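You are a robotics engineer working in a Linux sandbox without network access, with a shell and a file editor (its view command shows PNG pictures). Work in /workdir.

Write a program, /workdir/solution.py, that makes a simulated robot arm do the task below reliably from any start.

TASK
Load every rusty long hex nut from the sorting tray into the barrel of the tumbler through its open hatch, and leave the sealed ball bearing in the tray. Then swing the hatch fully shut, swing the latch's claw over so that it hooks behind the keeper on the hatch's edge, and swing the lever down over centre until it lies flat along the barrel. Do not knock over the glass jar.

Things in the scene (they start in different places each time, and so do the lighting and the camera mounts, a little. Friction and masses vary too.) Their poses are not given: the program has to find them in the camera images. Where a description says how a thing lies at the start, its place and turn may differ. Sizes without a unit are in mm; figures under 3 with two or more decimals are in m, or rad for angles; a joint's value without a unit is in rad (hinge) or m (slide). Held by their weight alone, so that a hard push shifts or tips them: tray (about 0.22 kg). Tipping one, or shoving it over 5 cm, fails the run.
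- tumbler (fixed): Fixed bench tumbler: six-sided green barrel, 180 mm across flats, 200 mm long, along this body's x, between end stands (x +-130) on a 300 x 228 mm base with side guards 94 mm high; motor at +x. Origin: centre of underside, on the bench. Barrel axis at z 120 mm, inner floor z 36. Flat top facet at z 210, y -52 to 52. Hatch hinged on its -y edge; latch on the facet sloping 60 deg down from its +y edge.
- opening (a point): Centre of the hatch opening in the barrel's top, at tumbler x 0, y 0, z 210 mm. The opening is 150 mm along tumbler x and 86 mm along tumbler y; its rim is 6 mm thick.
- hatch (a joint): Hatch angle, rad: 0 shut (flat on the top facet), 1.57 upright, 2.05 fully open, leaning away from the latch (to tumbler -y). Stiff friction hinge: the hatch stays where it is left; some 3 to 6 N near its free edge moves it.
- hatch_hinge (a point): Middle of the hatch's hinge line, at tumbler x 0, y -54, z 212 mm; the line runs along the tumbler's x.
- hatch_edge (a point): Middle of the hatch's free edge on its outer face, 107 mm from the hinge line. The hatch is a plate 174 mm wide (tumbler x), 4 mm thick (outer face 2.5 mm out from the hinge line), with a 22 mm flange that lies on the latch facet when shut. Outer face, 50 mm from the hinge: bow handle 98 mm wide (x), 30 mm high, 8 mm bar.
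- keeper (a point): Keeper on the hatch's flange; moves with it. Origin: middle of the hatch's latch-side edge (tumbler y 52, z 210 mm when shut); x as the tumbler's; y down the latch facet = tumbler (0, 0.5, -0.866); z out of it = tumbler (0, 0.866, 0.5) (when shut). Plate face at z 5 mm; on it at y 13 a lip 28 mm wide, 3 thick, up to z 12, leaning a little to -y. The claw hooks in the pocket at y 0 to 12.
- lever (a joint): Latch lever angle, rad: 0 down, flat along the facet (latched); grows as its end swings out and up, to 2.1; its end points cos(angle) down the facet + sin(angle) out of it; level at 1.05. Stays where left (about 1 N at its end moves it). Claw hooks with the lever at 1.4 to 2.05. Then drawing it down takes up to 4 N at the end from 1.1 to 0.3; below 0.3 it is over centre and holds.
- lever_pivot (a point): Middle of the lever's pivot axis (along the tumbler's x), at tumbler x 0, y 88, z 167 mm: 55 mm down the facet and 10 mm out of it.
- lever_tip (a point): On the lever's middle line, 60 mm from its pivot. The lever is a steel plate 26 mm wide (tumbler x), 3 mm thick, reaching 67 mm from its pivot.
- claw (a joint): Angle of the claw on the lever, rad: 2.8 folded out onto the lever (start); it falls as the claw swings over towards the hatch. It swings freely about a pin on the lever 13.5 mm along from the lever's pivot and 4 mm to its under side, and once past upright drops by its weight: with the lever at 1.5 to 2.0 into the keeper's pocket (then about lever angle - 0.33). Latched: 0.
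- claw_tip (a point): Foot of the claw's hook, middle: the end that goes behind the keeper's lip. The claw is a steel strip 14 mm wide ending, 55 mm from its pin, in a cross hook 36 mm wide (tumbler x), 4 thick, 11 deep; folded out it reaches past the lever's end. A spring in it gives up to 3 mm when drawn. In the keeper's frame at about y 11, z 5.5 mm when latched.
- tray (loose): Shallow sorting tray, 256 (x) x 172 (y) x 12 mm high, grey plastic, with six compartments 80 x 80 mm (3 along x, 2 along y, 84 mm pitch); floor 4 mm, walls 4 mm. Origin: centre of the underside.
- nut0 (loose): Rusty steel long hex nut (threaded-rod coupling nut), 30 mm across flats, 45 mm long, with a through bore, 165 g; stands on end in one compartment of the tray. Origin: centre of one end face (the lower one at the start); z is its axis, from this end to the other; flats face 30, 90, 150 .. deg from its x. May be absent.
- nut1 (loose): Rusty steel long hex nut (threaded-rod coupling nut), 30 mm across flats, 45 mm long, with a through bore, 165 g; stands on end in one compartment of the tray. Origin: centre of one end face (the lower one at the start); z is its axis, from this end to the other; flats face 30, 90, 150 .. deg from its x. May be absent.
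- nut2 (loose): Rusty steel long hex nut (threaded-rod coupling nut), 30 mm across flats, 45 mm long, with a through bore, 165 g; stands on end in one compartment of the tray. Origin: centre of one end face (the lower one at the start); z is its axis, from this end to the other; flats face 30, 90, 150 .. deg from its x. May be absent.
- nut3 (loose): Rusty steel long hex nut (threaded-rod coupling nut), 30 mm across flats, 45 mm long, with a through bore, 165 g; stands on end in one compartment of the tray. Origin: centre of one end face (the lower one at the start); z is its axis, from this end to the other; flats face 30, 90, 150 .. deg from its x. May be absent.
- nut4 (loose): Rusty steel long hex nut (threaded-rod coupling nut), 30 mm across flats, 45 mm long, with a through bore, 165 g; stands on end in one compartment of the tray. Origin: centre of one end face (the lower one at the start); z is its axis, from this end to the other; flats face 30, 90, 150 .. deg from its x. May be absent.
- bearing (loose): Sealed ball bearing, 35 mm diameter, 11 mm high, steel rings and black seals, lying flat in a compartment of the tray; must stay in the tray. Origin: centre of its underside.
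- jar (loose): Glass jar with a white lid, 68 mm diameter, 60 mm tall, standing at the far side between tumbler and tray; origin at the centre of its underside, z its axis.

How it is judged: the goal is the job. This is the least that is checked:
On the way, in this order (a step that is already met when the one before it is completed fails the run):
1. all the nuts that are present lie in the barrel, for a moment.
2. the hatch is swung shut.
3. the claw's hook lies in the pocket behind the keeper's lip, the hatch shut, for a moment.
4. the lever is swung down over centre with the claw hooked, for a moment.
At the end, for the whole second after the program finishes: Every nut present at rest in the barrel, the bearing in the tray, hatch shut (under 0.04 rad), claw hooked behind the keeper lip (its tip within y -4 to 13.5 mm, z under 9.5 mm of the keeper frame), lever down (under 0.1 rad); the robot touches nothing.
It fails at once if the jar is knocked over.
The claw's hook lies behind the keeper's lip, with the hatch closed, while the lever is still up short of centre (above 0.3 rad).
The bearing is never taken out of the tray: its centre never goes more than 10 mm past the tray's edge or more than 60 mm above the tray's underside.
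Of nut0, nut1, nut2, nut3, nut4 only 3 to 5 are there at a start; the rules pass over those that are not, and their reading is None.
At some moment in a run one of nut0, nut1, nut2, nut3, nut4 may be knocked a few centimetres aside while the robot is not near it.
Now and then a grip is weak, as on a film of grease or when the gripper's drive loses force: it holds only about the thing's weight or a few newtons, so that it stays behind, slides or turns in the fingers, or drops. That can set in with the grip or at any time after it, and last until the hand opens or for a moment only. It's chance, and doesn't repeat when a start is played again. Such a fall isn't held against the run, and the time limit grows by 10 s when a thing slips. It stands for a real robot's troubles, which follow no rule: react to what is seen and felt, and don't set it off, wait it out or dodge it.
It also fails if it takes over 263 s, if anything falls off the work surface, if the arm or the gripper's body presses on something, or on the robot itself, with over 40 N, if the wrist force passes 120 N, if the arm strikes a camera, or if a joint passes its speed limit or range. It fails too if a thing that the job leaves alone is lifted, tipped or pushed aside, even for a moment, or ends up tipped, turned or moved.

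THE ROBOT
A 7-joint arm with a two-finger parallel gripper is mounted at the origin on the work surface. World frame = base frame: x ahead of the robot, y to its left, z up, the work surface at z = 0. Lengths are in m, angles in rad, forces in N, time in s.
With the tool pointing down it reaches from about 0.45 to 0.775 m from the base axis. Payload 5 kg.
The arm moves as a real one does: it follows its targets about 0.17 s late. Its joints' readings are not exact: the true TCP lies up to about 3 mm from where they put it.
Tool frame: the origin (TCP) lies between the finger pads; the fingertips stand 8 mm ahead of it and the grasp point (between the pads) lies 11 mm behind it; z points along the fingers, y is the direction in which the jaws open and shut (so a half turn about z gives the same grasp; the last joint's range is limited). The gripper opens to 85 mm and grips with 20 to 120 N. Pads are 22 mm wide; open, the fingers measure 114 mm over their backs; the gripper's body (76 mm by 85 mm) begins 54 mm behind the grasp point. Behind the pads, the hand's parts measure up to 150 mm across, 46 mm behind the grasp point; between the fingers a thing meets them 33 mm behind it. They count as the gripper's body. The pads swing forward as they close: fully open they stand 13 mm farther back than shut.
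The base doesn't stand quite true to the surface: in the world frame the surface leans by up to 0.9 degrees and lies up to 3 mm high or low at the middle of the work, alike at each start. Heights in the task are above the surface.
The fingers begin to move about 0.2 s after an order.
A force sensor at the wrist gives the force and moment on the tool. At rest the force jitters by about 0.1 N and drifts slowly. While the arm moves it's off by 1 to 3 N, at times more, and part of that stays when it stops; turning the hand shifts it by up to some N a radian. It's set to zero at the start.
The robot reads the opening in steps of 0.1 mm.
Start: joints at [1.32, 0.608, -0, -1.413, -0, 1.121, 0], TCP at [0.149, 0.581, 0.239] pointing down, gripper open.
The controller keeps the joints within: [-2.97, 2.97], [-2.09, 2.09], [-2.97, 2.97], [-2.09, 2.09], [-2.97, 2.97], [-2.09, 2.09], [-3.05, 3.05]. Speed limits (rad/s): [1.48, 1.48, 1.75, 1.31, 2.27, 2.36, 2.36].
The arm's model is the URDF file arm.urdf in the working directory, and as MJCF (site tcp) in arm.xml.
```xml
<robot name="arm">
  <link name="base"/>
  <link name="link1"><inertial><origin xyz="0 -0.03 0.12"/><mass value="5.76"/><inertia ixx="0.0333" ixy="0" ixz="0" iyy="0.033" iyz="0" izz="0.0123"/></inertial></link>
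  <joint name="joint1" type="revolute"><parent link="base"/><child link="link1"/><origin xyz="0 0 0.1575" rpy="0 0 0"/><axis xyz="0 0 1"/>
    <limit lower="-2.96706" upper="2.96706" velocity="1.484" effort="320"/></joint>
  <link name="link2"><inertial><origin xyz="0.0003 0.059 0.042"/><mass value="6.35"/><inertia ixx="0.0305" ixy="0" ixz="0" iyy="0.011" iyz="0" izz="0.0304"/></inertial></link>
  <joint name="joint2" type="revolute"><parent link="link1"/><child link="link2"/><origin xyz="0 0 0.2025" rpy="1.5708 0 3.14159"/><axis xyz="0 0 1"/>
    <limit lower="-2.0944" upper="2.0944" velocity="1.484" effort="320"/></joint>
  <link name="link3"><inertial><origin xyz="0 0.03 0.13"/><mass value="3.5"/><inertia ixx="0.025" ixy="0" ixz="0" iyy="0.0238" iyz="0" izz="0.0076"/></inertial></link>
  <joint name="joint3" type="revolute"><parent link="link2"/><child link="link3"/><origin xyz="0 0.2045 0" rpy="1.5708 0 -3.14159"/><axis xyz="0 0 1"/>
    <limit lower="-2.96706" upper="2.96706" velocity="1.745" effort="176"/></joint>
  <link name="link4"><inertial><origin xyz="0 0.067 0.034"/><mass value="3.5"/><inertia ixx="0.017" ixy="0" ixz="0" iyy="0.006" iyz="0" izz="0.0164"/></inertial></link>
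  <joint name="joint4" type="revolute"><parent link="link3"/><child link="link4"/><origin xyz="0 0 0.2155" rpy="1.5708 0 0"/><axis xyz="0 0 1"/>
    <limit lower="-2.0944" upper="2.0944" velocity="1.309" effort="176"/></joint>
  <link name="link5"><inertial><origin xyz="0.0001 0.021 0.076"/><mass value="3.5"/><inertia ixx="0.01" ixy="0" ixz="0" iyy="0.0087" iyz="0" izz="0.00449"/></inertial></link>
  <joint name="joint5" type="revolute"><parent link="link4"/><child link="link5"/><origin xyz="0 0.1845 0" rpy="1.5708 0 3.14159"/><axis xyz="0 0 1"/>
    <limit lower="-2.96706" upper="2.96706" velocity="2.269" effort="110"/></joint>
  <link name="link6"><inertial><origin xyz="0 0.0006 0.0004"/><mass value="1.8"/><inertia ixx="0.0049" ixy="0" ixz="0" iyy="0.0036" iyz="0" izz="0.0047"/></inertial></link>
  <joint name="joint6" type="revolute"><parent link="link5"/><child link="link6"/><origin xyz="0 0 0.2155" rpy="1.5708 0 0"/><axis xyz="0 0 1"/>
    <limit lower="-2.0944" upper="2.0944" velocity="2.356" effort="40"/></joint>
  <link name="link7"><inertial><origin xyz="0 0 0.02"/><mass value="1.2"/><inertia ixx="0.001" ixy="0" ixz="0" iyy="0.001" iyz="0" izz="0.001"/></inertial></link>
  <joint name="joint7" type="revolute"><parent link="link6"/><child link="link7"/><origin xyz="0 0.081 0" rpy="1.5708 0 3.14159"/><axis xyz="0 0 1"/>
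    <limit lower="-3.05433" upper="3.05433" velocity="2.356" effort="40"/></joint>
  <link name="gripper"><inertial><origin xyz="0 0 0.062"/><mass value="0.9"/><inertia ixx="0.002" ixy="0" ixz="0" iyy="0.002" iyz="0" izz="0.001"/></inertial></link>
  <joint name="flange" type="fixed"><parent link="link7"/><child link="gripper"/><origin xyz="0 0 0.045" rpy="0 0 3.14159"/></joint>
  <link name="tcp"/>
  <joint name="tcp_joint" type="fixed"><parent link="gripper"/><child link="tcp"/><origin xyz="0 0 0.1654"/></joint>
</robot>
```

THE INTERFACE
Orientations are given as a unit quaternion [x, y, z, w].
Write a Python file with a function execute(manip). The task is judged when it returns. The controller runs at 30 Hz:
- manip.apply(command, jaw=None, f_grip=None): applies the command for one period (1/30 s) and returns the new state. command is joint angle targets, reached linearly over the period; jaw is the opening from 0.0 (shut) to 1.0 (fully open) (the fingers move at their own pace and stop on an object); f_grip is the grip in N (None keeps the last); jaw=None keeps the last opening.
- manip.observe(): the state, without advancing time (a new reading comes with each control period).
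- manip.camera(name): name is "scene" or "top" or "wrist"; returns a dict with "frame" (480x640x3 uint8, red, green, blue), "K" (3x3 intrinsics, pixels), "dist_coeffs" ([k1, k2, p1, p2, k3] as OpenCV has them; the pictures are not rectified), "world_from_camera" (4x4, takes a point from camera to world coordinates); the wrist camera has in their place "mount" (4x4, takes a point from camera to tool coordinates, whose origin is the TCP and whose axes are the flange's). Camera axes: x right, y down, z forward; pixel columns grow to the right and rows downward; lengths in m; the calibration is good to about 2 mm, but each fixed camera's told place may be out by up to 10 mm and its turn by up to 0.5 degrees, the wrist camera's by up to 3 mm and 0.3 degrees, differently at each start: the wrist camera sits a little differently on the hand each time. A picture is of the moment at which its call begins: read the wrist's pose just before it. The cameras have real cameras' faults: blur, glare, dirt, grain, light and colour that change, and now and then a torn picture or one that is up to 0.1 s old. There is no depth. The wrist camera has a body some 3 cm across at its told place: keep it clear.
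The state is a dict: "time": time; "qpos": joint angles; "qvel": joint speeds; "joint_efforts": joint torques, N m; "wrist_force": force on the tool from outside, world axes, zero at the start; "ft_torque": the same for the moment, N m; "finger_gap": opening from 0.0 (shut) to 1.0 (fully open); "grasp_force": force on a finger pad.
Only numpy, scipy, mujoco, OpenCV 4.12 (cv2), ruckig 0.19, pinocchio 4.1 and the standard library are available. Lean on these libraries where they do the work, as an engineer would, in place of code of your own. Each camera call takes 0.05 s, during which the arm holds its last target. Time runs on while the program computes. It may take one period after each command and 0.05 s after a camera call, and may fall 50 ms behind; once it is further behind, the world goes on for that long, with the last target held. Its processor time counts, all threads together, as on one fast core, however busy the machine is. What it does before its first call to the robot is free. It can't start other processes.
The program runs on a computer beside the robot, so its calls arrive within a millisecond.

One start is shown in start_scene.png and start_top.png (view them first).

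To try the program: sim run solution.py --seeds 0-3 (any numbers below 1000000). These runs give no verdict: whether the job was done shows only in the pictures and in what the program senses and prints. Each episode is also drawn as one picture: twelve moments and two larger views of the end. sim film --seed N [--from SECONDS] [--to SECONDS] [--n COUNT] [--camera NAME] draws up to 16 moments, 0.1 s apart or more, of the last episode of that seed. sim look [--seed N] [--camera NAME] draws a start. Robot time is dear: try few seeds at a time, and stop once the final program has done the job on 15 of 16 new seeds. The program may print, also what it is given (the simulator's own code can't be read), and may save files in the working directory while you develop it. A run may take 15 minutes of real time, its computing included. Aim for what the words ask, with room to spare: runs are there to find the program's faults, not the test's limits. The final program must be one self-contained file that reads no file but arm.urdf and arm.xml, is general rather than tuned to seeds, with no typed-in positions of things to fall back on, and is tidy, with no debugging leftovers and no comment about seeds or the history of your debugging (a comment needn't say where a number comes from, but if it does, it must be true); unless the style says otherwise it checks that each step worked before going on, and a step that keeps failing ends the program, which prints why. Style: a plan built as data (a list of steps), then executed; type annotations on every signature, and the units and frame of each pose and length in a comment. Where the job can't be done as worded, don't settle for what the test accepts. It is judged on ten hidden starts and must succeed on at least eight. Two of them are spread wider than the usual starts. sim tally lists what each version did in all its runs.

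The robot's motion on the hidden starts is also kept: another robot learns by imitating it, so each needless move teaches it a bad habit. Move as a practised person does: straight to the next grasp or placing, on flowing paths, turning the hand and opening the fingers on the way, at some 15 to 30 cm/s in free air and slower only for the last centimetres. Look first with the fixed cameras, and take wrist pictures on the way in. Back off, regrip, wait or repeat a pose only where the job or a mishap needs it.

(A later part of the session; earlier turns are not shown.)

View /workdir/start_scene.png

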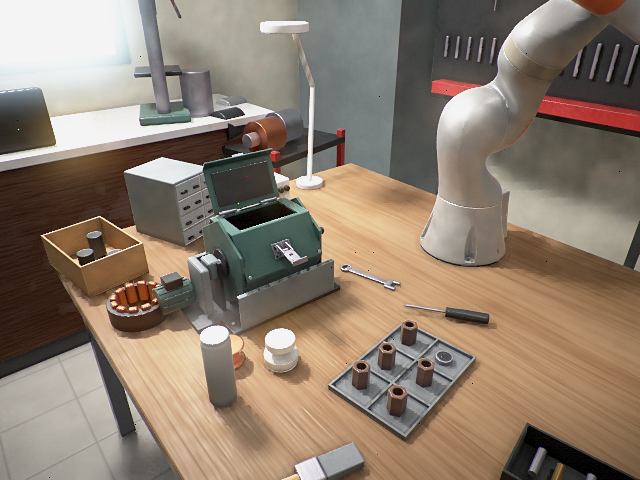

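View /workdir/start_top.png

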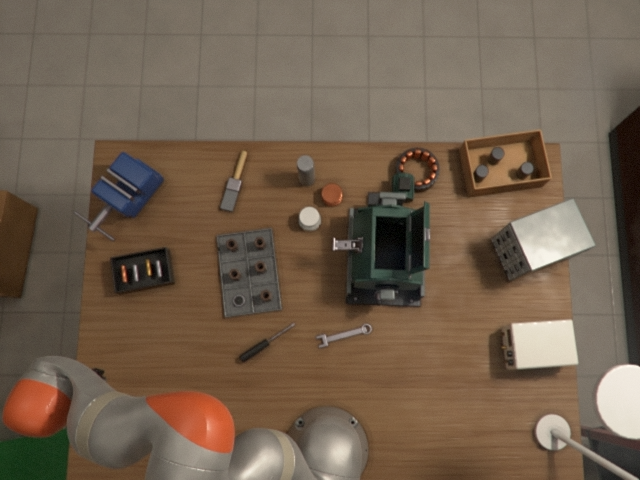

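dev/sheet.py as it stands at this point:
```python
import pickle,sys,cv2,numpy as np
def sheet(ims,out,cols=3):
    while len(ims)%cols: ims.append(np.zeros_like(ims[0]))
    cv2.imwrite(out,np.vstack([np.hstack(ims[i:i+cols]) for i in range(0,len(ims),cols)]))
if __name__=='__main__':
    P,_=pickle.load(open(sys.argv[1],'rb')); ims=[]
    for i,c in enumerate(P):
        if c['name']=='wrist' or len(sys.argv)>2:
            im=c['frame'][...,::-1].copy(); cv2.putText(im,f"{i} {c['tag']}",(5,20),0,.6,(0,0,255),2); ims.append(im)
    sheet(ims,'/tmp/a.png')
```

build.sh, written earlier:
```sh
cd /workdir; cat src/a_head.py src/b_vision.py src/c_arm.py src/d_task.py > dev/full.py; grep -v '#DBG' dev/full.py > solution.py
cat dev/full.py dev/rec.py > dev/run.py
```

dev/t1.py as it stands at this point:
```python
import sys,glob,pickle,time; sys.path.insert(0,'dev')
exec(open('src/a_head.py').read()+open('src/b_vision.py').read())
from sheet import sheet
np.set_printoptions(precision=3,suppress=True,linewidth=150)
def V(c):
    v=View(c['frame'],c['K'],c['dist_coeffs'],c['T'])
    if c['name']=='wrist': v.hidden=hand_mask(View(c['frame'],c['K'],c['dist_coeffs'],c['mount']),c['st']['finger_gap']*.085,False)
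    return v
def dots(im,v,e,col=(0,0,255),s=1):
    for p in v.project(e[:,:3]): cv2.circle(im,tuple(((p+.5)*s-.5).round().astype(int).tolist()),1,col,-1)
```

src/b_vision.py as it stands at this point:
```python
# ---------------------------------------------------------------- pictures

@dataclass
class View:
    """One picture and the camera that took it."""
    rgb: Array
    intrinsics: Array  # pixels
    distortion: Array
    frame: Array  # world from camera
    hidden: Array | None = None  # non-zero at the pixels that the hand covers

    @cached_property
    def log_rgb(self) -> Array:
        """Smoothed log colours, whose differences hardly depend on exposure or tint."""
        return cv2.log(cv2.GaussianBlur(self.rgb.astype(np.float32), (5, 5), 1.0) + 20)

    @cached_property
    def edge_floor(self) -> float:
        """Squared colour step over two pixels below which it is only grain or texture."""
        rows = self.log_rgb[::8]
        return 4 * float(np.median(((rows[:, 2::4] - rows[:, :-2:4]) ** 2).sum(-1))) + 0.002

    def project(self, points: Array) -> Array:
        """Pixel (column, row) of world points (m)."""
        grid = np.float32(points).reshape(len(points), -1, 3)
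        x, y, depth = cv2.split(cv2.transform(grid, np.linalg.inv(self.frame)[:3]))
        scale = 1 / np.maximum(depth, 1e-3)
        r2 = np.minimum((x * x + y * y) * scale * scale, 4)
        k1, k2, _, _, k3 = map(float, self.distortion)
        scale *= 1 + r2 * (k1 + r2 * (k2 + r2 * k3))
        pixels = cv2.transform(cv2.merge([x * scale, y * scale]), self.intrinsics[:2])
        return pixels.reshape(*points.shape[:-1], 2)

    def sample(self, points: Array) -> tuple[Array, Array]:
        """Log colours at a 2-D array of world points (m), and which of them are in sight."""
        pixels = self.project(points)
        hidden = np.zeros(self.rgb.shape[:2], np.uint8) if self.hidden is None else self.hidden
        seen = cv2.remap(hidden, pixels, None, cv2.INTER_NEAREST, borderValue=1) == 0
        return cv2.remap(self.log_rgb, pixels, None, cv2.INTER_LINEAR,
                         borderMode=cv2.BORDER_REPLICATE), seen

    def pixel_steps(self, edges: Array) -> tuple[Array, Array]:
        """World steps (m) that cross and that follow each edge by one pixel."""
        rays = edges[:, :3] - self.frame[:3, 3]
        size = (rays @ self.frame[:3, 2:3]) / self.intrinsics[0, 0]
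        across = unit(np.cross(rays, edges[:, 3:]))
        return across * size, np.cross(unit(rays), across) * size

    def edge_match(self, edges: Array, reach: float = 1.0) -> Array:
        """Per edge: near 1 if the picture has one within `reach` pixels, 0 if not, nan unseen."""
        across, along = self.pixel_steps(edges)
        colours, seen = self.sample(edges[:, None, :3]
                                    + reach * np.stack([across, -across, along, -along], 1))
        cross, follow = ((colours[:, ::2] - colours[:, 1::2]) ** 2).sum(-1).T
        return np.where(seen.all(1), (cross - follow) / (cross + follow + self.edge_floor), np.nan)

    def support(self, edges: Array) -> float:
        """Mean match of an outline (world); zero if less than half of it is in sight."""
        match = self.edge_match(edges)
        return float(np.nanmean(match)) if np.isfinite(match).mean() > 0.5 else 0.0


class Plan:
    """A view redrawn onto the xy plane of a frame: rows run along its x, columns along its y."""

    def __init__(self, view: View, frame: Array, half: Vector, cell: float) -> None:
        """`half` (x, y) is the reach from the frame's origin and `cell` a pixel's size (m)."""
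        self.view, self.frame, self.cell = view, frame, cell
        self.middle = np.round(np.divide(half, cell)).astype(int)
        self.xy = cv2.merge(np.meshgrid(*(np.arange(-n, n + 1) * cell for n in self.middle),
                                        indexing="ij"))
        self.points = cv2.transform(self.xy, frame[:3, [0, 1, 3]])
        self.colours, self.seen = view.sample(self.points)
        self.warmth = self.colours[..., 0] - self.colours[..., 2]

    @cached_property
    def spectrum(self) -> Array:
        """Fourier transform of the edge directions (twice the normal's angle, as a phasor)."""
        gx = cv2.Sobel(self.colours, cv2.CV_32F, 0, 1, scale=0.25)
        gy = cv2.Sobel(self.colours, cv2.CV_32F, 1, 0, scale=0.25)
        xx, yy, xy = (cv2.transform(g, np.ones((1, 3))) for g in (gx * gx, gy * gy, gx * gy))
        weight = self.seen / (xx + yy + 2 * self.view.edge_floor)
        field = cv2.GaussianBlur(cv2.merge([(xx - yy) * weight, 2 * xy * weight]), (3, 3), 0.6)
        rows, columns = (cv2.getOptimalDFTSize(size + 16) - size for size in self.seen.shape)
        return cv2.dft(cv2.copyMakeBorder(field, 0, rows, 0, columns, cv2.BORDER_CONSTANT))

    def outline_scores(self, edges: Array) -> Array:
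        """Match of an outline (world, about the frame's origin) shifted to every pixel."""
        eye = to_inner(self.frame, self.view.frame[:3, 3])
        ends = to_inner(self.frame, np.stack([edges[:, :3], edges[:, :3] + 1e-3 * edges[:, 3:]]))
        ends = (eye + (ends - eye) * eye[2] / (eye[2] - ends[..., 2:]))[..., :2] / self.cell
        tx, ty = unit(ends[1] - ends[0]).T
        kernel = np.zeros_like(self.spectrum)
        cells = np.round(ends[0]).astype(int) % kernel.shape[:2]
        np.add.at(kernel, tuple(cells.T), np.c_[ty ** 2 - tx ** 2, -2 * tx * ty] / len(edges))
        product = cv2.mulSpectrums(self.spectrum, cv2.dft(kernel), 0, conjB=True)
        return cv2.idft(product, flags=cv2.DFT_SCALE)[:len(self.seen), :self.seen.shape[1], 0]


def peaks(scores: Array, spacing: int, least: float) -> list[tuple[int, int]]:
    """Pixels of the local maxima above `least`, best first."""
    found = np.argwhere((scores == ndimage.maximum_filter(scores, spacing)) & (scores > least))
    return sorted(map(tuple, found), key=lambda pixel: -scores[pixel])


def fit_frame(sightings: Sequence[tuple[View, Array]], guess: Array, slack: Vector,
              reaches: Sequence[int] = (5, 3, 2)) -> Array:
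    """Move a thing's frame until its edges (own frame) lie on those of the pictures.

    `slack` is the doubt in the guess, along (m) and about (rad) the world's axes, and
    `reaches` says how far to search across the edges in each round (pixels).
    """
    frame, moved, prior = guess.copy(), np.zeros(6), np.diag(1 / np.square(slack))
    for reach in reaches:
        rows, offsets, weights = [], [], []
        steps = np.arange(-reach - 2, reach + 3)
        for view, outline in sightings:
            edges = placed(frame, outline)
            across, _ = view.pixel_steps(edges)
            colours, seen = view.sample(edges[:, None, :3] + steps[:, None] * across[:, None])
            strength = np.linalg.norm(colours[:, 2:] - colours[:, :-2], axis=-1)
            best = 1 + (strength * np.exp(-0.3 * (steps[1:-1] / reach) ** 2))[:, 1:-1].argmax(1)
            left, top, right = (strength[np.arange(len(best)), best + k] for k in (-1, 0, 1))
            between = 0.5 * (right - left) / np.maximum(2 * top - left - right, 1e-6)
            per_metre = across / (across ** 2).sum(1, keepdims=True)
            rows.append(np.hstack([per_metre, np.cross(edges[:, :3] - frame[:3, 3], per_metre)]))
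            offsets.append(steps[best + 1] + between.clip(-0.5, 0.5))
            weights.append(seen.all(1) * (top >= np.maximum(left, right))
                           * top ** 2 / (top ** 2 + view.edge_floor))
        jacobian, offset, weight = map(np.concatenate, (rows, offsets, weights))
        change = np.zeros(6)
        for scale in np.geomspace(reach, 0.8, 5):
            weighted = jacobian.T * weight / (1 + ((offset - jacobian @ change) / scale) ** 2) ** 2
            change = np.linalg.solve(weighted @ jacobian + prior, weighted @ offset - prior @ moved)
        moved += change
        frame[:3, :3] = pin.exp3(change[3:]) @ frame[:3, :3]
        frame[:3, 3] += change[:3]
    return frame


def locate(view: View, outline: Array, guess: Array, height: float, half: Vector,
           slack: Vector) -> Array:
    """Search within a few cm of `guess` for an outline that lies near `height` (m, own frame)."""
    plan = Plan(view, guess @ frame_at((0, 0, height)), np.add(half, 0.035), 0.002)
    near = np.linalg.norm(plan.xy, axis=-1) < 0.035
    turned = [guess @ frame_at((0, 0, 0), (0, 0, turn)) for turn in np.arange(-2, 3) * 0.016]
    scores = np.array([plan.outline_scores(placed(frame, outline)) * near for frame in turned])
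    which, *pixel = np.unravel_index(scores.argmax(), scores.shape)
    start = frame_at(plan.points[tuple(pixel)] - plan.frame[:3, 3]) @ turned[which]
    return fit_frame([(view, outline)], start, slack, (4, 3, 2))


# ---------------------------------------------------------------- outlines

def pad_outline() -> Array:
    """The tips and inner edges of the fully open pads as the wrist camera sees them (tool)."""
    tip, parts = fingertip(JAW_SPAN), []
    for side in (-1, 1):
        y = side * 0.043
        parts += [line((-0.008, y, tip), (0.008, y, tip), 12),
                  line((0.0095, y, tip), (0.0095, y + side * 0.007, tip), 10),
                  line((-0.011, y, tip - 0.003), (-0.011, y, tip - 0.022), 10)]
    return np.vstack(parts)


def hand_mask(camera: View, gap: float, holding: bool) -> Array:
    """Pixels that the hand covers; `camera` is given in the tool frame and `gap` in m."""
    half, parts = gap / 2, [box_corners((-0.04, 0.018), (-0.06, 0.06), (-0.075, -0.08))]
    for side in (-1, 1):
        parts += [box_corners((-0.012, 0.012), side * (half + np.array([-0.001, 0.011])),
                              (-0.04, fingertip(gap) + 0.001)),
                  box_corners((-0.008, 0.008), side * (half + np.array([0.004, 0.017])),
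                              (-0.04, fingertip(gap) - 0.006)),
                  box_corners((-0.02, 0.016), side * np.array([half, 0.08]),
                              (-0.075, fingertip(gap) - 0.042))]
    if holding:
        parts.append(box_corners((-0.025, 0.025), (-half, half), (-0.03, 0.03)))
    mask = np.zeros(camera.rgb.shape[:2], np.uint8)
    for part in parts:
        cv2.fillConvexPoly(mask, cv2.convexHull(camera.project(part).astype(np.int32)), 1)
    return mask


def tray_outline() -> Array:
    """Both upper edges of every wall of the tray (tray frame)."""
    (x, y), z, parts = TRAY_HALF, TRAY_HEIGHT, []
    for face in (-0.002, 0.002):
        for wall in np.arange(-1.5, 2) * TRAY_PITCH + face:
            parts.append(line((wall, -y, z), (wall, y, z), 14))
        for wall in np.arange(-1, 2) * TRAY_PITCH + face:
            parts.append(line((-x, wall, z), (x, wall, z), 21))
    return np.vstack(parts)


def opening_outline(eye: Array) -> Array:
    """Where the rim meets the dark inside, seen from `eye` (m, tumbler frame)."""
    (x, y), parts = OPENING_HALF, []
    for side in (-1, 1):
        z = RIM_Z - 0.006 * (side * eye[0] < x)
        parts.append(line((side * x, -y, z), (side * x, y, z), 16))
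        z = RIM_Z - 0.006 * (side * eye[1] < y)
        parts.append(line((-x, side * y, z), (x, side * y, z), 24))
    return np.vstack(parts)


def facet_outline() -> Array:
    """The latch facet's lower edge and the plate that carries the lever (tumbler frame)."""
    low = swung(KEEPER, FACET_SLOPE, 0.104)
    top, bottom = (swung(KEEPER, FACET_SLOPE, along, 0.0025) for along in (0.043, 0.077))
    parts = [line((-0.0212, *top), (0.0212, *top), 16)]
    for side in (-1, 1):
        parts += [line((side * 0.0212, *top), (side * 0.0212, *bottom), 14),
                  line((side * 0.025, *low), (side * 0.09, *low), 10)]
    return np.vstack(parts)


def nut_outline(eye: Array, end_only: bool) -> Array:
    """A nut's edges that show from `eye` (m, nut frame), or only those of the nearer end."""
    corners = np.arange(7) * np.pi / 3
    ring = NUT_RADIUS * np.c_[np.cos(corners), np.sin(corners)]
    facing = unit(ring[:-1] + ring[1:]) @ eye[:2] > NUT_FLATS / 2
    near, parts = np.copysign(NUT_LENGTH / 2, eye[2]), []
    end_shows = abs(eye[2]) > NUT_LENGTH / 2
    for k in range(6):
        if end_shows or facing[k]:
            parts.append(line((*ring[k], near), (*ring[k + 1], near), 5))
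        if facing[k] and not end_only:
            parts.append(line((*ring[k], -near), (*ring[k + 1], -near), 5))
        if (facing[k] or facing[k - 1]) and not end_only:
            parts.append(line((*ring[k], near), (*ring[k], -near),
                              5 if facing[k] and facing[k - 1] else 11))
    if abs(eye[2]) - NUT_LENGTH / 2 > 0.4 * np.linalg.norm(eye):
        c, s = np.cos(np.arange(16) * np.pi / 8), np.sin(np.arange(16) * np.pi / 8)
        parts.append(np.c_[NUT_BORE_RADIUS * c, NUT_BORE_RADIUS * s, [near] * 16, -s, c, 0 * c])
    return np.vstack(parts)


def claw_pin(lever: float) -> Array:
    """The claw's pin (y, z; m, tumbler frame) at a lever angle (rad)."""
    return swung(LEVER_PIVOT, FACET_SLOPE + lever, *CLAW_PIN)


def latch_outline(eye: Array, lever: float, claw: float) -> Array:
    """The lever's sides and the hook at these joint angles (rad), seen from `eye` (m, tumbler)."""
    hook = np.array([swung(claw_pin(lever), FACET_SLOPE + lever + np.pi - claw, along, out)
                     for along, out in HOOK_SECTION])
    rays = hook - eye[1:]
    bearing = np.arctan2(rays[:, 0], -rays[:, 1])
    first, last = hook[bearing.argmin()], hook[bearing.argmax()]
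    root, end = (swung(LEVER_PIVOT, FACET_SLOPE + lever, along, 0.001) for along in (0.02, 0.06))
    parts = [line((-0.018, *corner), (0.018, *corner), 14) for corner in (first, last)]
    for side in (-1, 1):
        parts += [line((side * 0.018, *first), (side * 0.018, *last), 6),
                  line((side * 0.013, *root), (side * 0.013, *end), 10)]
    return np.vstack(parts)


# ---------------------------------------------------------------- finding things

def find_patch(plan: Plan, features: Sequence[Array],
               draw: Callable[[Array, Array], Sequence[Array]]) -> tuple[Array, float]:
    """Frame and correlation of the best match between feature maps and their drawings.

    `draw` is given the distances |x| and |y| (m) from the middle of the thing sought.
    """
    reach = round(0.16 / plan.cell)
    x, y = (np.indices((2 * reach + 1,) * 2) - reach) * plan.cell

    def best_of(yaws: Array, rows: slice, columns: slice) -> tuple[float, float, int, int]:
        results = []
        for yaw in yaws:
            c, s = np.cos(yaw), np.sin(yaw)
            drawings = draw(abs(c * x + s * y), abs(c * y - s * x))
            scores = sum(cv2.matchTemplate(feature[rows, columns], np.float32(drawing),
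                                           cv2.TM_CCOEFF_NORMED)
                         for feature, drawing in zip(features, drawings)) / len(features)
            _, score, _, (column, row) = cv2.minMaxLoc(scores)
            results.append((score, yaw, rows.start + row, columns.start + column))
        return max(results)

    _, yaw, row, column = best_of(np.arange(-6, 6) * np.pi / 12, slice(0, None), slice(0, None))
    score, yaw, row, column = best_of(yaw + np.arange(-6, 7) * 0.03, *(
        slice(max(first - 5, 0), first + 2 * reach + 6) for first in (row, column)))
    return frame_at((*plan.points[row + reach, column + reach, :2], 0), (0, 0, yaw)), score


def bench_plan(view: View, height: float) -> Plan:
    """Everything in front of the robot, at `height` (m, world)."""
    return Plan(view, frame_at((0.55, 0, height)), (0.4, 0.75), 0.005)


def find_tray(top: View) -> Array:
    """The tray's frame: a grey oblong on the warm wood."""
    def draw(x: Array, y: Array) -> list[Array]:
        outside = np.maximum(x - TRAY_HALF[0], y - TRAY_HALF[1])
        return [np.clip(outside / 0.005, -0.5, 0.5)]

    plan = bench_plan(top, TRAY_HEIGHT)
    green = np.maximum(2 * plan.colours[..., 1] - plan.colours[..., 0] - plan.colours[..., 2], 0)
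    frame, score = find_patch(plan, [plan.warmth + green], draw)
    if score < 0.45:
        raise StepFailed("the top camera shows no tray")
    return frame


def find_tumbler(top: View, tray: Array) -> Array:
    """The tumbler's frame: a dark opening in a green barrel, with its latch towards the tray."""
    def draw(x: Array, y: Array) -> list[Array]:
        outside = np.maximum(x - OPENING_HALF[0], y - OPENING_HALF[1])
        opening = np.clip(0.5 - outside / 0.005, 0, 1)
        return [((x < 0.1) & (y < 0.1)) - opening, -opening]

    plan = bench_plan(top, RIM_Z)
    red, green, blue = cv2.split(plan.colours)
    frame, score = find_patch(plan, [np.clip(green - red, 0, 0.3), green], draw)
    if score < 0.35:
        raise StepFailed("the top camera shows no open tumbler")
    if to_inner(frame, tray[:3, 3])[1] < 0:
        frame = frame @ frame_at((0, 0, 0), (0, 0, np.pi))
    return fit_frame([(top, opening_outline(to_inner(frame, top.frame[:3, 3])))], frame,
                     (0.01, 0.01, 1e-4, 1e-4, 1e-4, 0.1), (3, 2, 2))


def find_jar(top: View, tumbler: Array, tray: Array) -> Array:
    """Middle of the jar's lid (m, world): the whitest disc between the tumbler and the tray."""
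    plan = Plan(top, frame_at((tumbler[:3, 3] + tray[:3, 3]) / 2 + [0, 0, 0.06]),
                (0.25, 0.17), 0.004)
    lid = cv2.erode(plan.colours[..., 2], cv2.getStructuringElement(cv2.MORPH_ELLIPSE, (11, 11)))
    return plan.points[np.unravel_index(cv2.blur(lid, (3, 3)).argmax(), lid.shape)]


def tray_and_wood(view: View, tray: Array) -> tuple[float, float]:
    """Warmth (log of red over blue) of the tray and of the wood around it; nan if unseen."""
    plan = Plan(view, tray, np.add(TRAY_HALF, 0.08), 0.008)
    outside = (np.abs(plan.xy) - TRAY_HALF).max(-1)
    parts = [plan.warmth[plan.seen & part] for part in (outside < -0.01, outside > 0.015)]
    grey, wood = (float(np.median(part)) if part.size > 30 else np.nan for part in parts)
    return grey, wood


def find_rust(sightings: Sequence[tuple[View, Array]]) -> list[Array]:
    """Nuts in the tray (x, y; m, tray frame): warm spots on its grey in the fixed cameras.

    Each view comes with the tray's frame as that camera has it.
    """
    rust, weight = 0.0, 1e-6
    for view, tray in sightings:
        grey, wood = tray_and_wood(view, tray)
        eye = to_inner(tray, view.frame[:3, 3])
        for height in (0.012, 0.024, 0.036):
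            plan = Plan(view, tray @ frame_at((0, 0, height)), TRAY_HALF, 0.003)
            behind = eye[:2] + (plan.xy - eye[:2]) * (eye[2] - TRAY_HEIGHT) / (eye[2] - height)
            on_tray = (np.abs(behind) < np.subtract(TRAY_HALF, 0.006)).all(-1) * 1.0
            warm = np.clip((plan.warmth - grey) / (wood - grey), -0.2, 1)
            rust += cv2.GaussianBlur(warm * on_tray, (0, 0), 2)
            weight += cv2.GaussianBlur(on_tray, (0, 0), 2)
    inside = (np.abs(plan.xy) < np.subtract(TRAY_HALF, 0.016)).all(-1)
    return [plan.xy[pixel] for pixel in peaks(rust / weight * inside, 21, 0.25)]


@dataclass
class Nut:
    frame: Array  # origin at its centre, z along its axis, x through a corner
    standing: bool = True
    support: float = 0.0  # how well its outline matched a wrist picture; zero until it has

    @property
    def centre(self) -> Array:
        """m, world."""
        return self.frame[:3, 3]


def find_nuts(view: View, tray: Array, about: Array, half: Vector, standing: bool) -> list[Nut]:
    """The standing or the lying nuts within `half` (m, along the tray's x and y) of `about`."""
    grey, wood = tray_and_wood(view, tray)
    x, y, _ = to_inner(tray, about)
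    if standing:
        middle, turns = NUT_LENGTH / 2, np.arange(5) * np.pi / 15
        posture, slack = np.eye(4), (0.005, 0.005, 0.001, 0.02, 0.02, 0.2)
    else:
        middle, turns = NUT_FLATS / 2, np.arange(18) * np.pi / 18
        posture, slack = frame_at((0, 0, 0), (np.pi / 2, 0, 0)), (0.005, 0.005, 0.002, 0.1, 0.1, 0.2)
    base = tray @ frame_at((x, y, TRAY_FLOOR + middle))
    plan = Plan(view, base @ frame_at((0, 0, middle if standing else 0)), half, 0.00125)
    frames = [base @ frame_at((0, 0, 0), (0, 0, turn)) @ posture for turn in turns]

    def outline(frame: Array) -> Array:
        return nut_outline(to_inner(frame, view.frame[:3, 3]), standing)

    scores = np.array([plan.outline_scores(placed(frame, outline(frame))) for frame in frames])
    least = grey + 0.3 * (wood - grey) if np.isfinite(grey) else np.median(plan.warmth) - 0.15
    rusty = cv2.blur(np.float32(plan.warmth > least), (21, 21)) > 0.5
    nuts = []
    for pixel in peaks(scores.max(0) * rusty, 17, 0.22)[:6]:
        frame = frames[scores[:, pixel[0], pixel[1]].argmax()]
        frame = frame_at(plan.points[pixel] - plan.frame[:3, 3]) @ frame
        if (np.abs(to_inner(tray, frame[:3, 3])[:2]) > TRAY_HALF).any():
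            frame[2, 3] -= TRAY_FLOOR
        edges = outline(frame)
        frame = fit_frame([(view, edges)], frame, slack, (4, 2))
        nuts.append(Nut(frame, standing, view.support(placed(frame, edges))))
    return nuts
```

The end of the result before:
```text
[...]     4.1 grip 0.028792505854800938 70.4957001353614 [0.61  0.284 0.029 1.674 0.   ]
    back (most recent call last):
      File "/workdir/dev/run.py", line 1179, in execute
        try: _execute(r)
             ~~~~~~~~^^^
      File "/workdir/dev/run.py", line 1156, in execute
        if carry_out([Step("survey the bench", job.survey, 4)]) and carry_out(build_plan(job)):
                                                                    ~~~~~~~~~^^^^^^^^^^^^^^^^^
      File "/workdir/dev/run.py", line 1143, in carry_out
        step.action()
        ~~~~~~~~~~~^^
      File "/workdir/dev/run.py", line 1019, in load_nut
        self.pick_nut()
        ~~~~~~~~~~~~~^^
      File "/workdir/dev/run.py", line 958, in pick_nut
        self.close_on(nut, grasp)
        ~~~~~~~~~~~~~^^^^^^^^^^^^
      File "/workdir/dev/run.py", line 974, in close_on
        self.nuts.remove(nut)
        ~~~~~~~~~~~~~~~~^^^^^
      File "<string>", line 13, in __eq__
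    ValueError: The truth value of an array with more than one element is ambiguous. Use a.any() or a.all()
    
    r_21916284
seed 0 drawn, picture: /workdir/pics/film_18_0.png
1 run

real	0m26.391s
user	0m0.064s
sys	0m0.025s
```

```bash
cd /workdir; sed -i 's/^@dataclass\nclass Nut/X/' src/b_vision.py; python - <<'E'
s=open('src/b_vision.py').read().replace('@dataclass\nclass Nut','@dataclass(eq=False)\nclass Nut');open('src/b_vision.py','w').write(s)
E
sh dev/build.sh; wc -l src/*; time sim run dev/run.py --seeds 0; python dev/sheet.py $(ls -t data/r_* | head -1)
```

View /tmp/a.png

```text
  115 src/a_head.py
  404 src/b_vision.py
  150 src/c_arm.py
  488 src/d_task.py
 1157 total
seed 0: ran (42.2 s)
  peaks (forces smoothed over 0.04 s; joint_speed as a share of its limit): {'wrist_N': 23.97, 'joint_speed': 0.46}
  printed:
    tray [-0.006 -0.001  0.001] 0.8654022216796875
    2.5 nuts [([0.6091, 0.2846], True, 0.86), ([0.6046, 0.3711], True, 0.73), ([0.5131, 0.3577], True, 0.73), ([0.4408, 0.2791], True, 0.74), ([0.4337, 0.361], True, 0.91)] 0 0 0
    2.9 nuts [([0.6103, 0.284], True, 0.88)] 4 0 0
    4.1 grip 0.028792505854800938 70.31794892158359 [0.61  0.284 0.03  1.697 0.   ]
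    tumbler [-0.478  2.679  1.847] [[ 0.     0.003  1.   ]
     [ 0.545 -0.178  0.003]] -0.1869 0.7159919
    7.7 loaded
    tumbler [-0.229 -0.958  0.152] [[ 0.001  0.008  1.   ]
     [ 0.545 -0.179  0.003]] -0.1889 0.42110962
    10.0 nuts [([0.433, 0.3629], True, 0.81), ([0.4404, 0.2801], True, 0.75)] 2 0 0
    10.4 nuts [([0.4415, 0.2793], True, 0.88)] 3 0 0
    11.6 grip 0.028792505854800938 67.52538287546486 [0.441 0.279 0.03  1.21  0.   ]
    14.6 loaded
    tumbler [ 0.    -0.06  -0.031] [[ 0.     0.004  1.   ]
     [ 0.545 -0.178  0.003]] -0.1867 0.53170353
    17.2 nuts [([0.4335, 0.3616], True, 0.78), ([0.6043, 0.3726], True, 0.77), ([0.5128, 0.3582], True, 0.69)] 0 0 0
    17.5 nuts [([0.5138, 0.3581], True, 0.86)] 2 0 0
    18.7 grip 0.028792505854800938 69.48781767860055 [0.514 0.358 0.03  0.981 0.   ]
    22.0 loaded
    24.6 nuts [([0.4334, 0.3624], True, 0.81)] 1 0 0
    24.9 nuts [([0.434, 0.3619], True, 0.91)] 1 0 0
    26.1 grip 0.028792505854800938 68.35284806555137 [0.434 0.362 0.03  1.279 0.   ]
    29.5 loaded
    32.1 nuts [([0.6042, 0.3719], True, 0.69)] 0 0 0
    32.4 nuts [([0.6049, 0.3706], True, 0.9)] 0 0 0
    33.6 grip 0.028792505854800938 70.36590148229152 [0.605 0.371 0.03  1.176 0.   ]
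    37.0 loaded
    40.9 press False [-0.146  0.97   0.763] [  0.029  30.053 218.211]
    shut the hatch: the hatch does not come to a stop
    Stopped: could not shut the hatch in 1 tries.
    r_21929885
seed 0 drawn, picture: /workdir/pics/film_19_0.png
1 run

real	2m7.410s
user	0m0.062s
sys	0m0.012s
```

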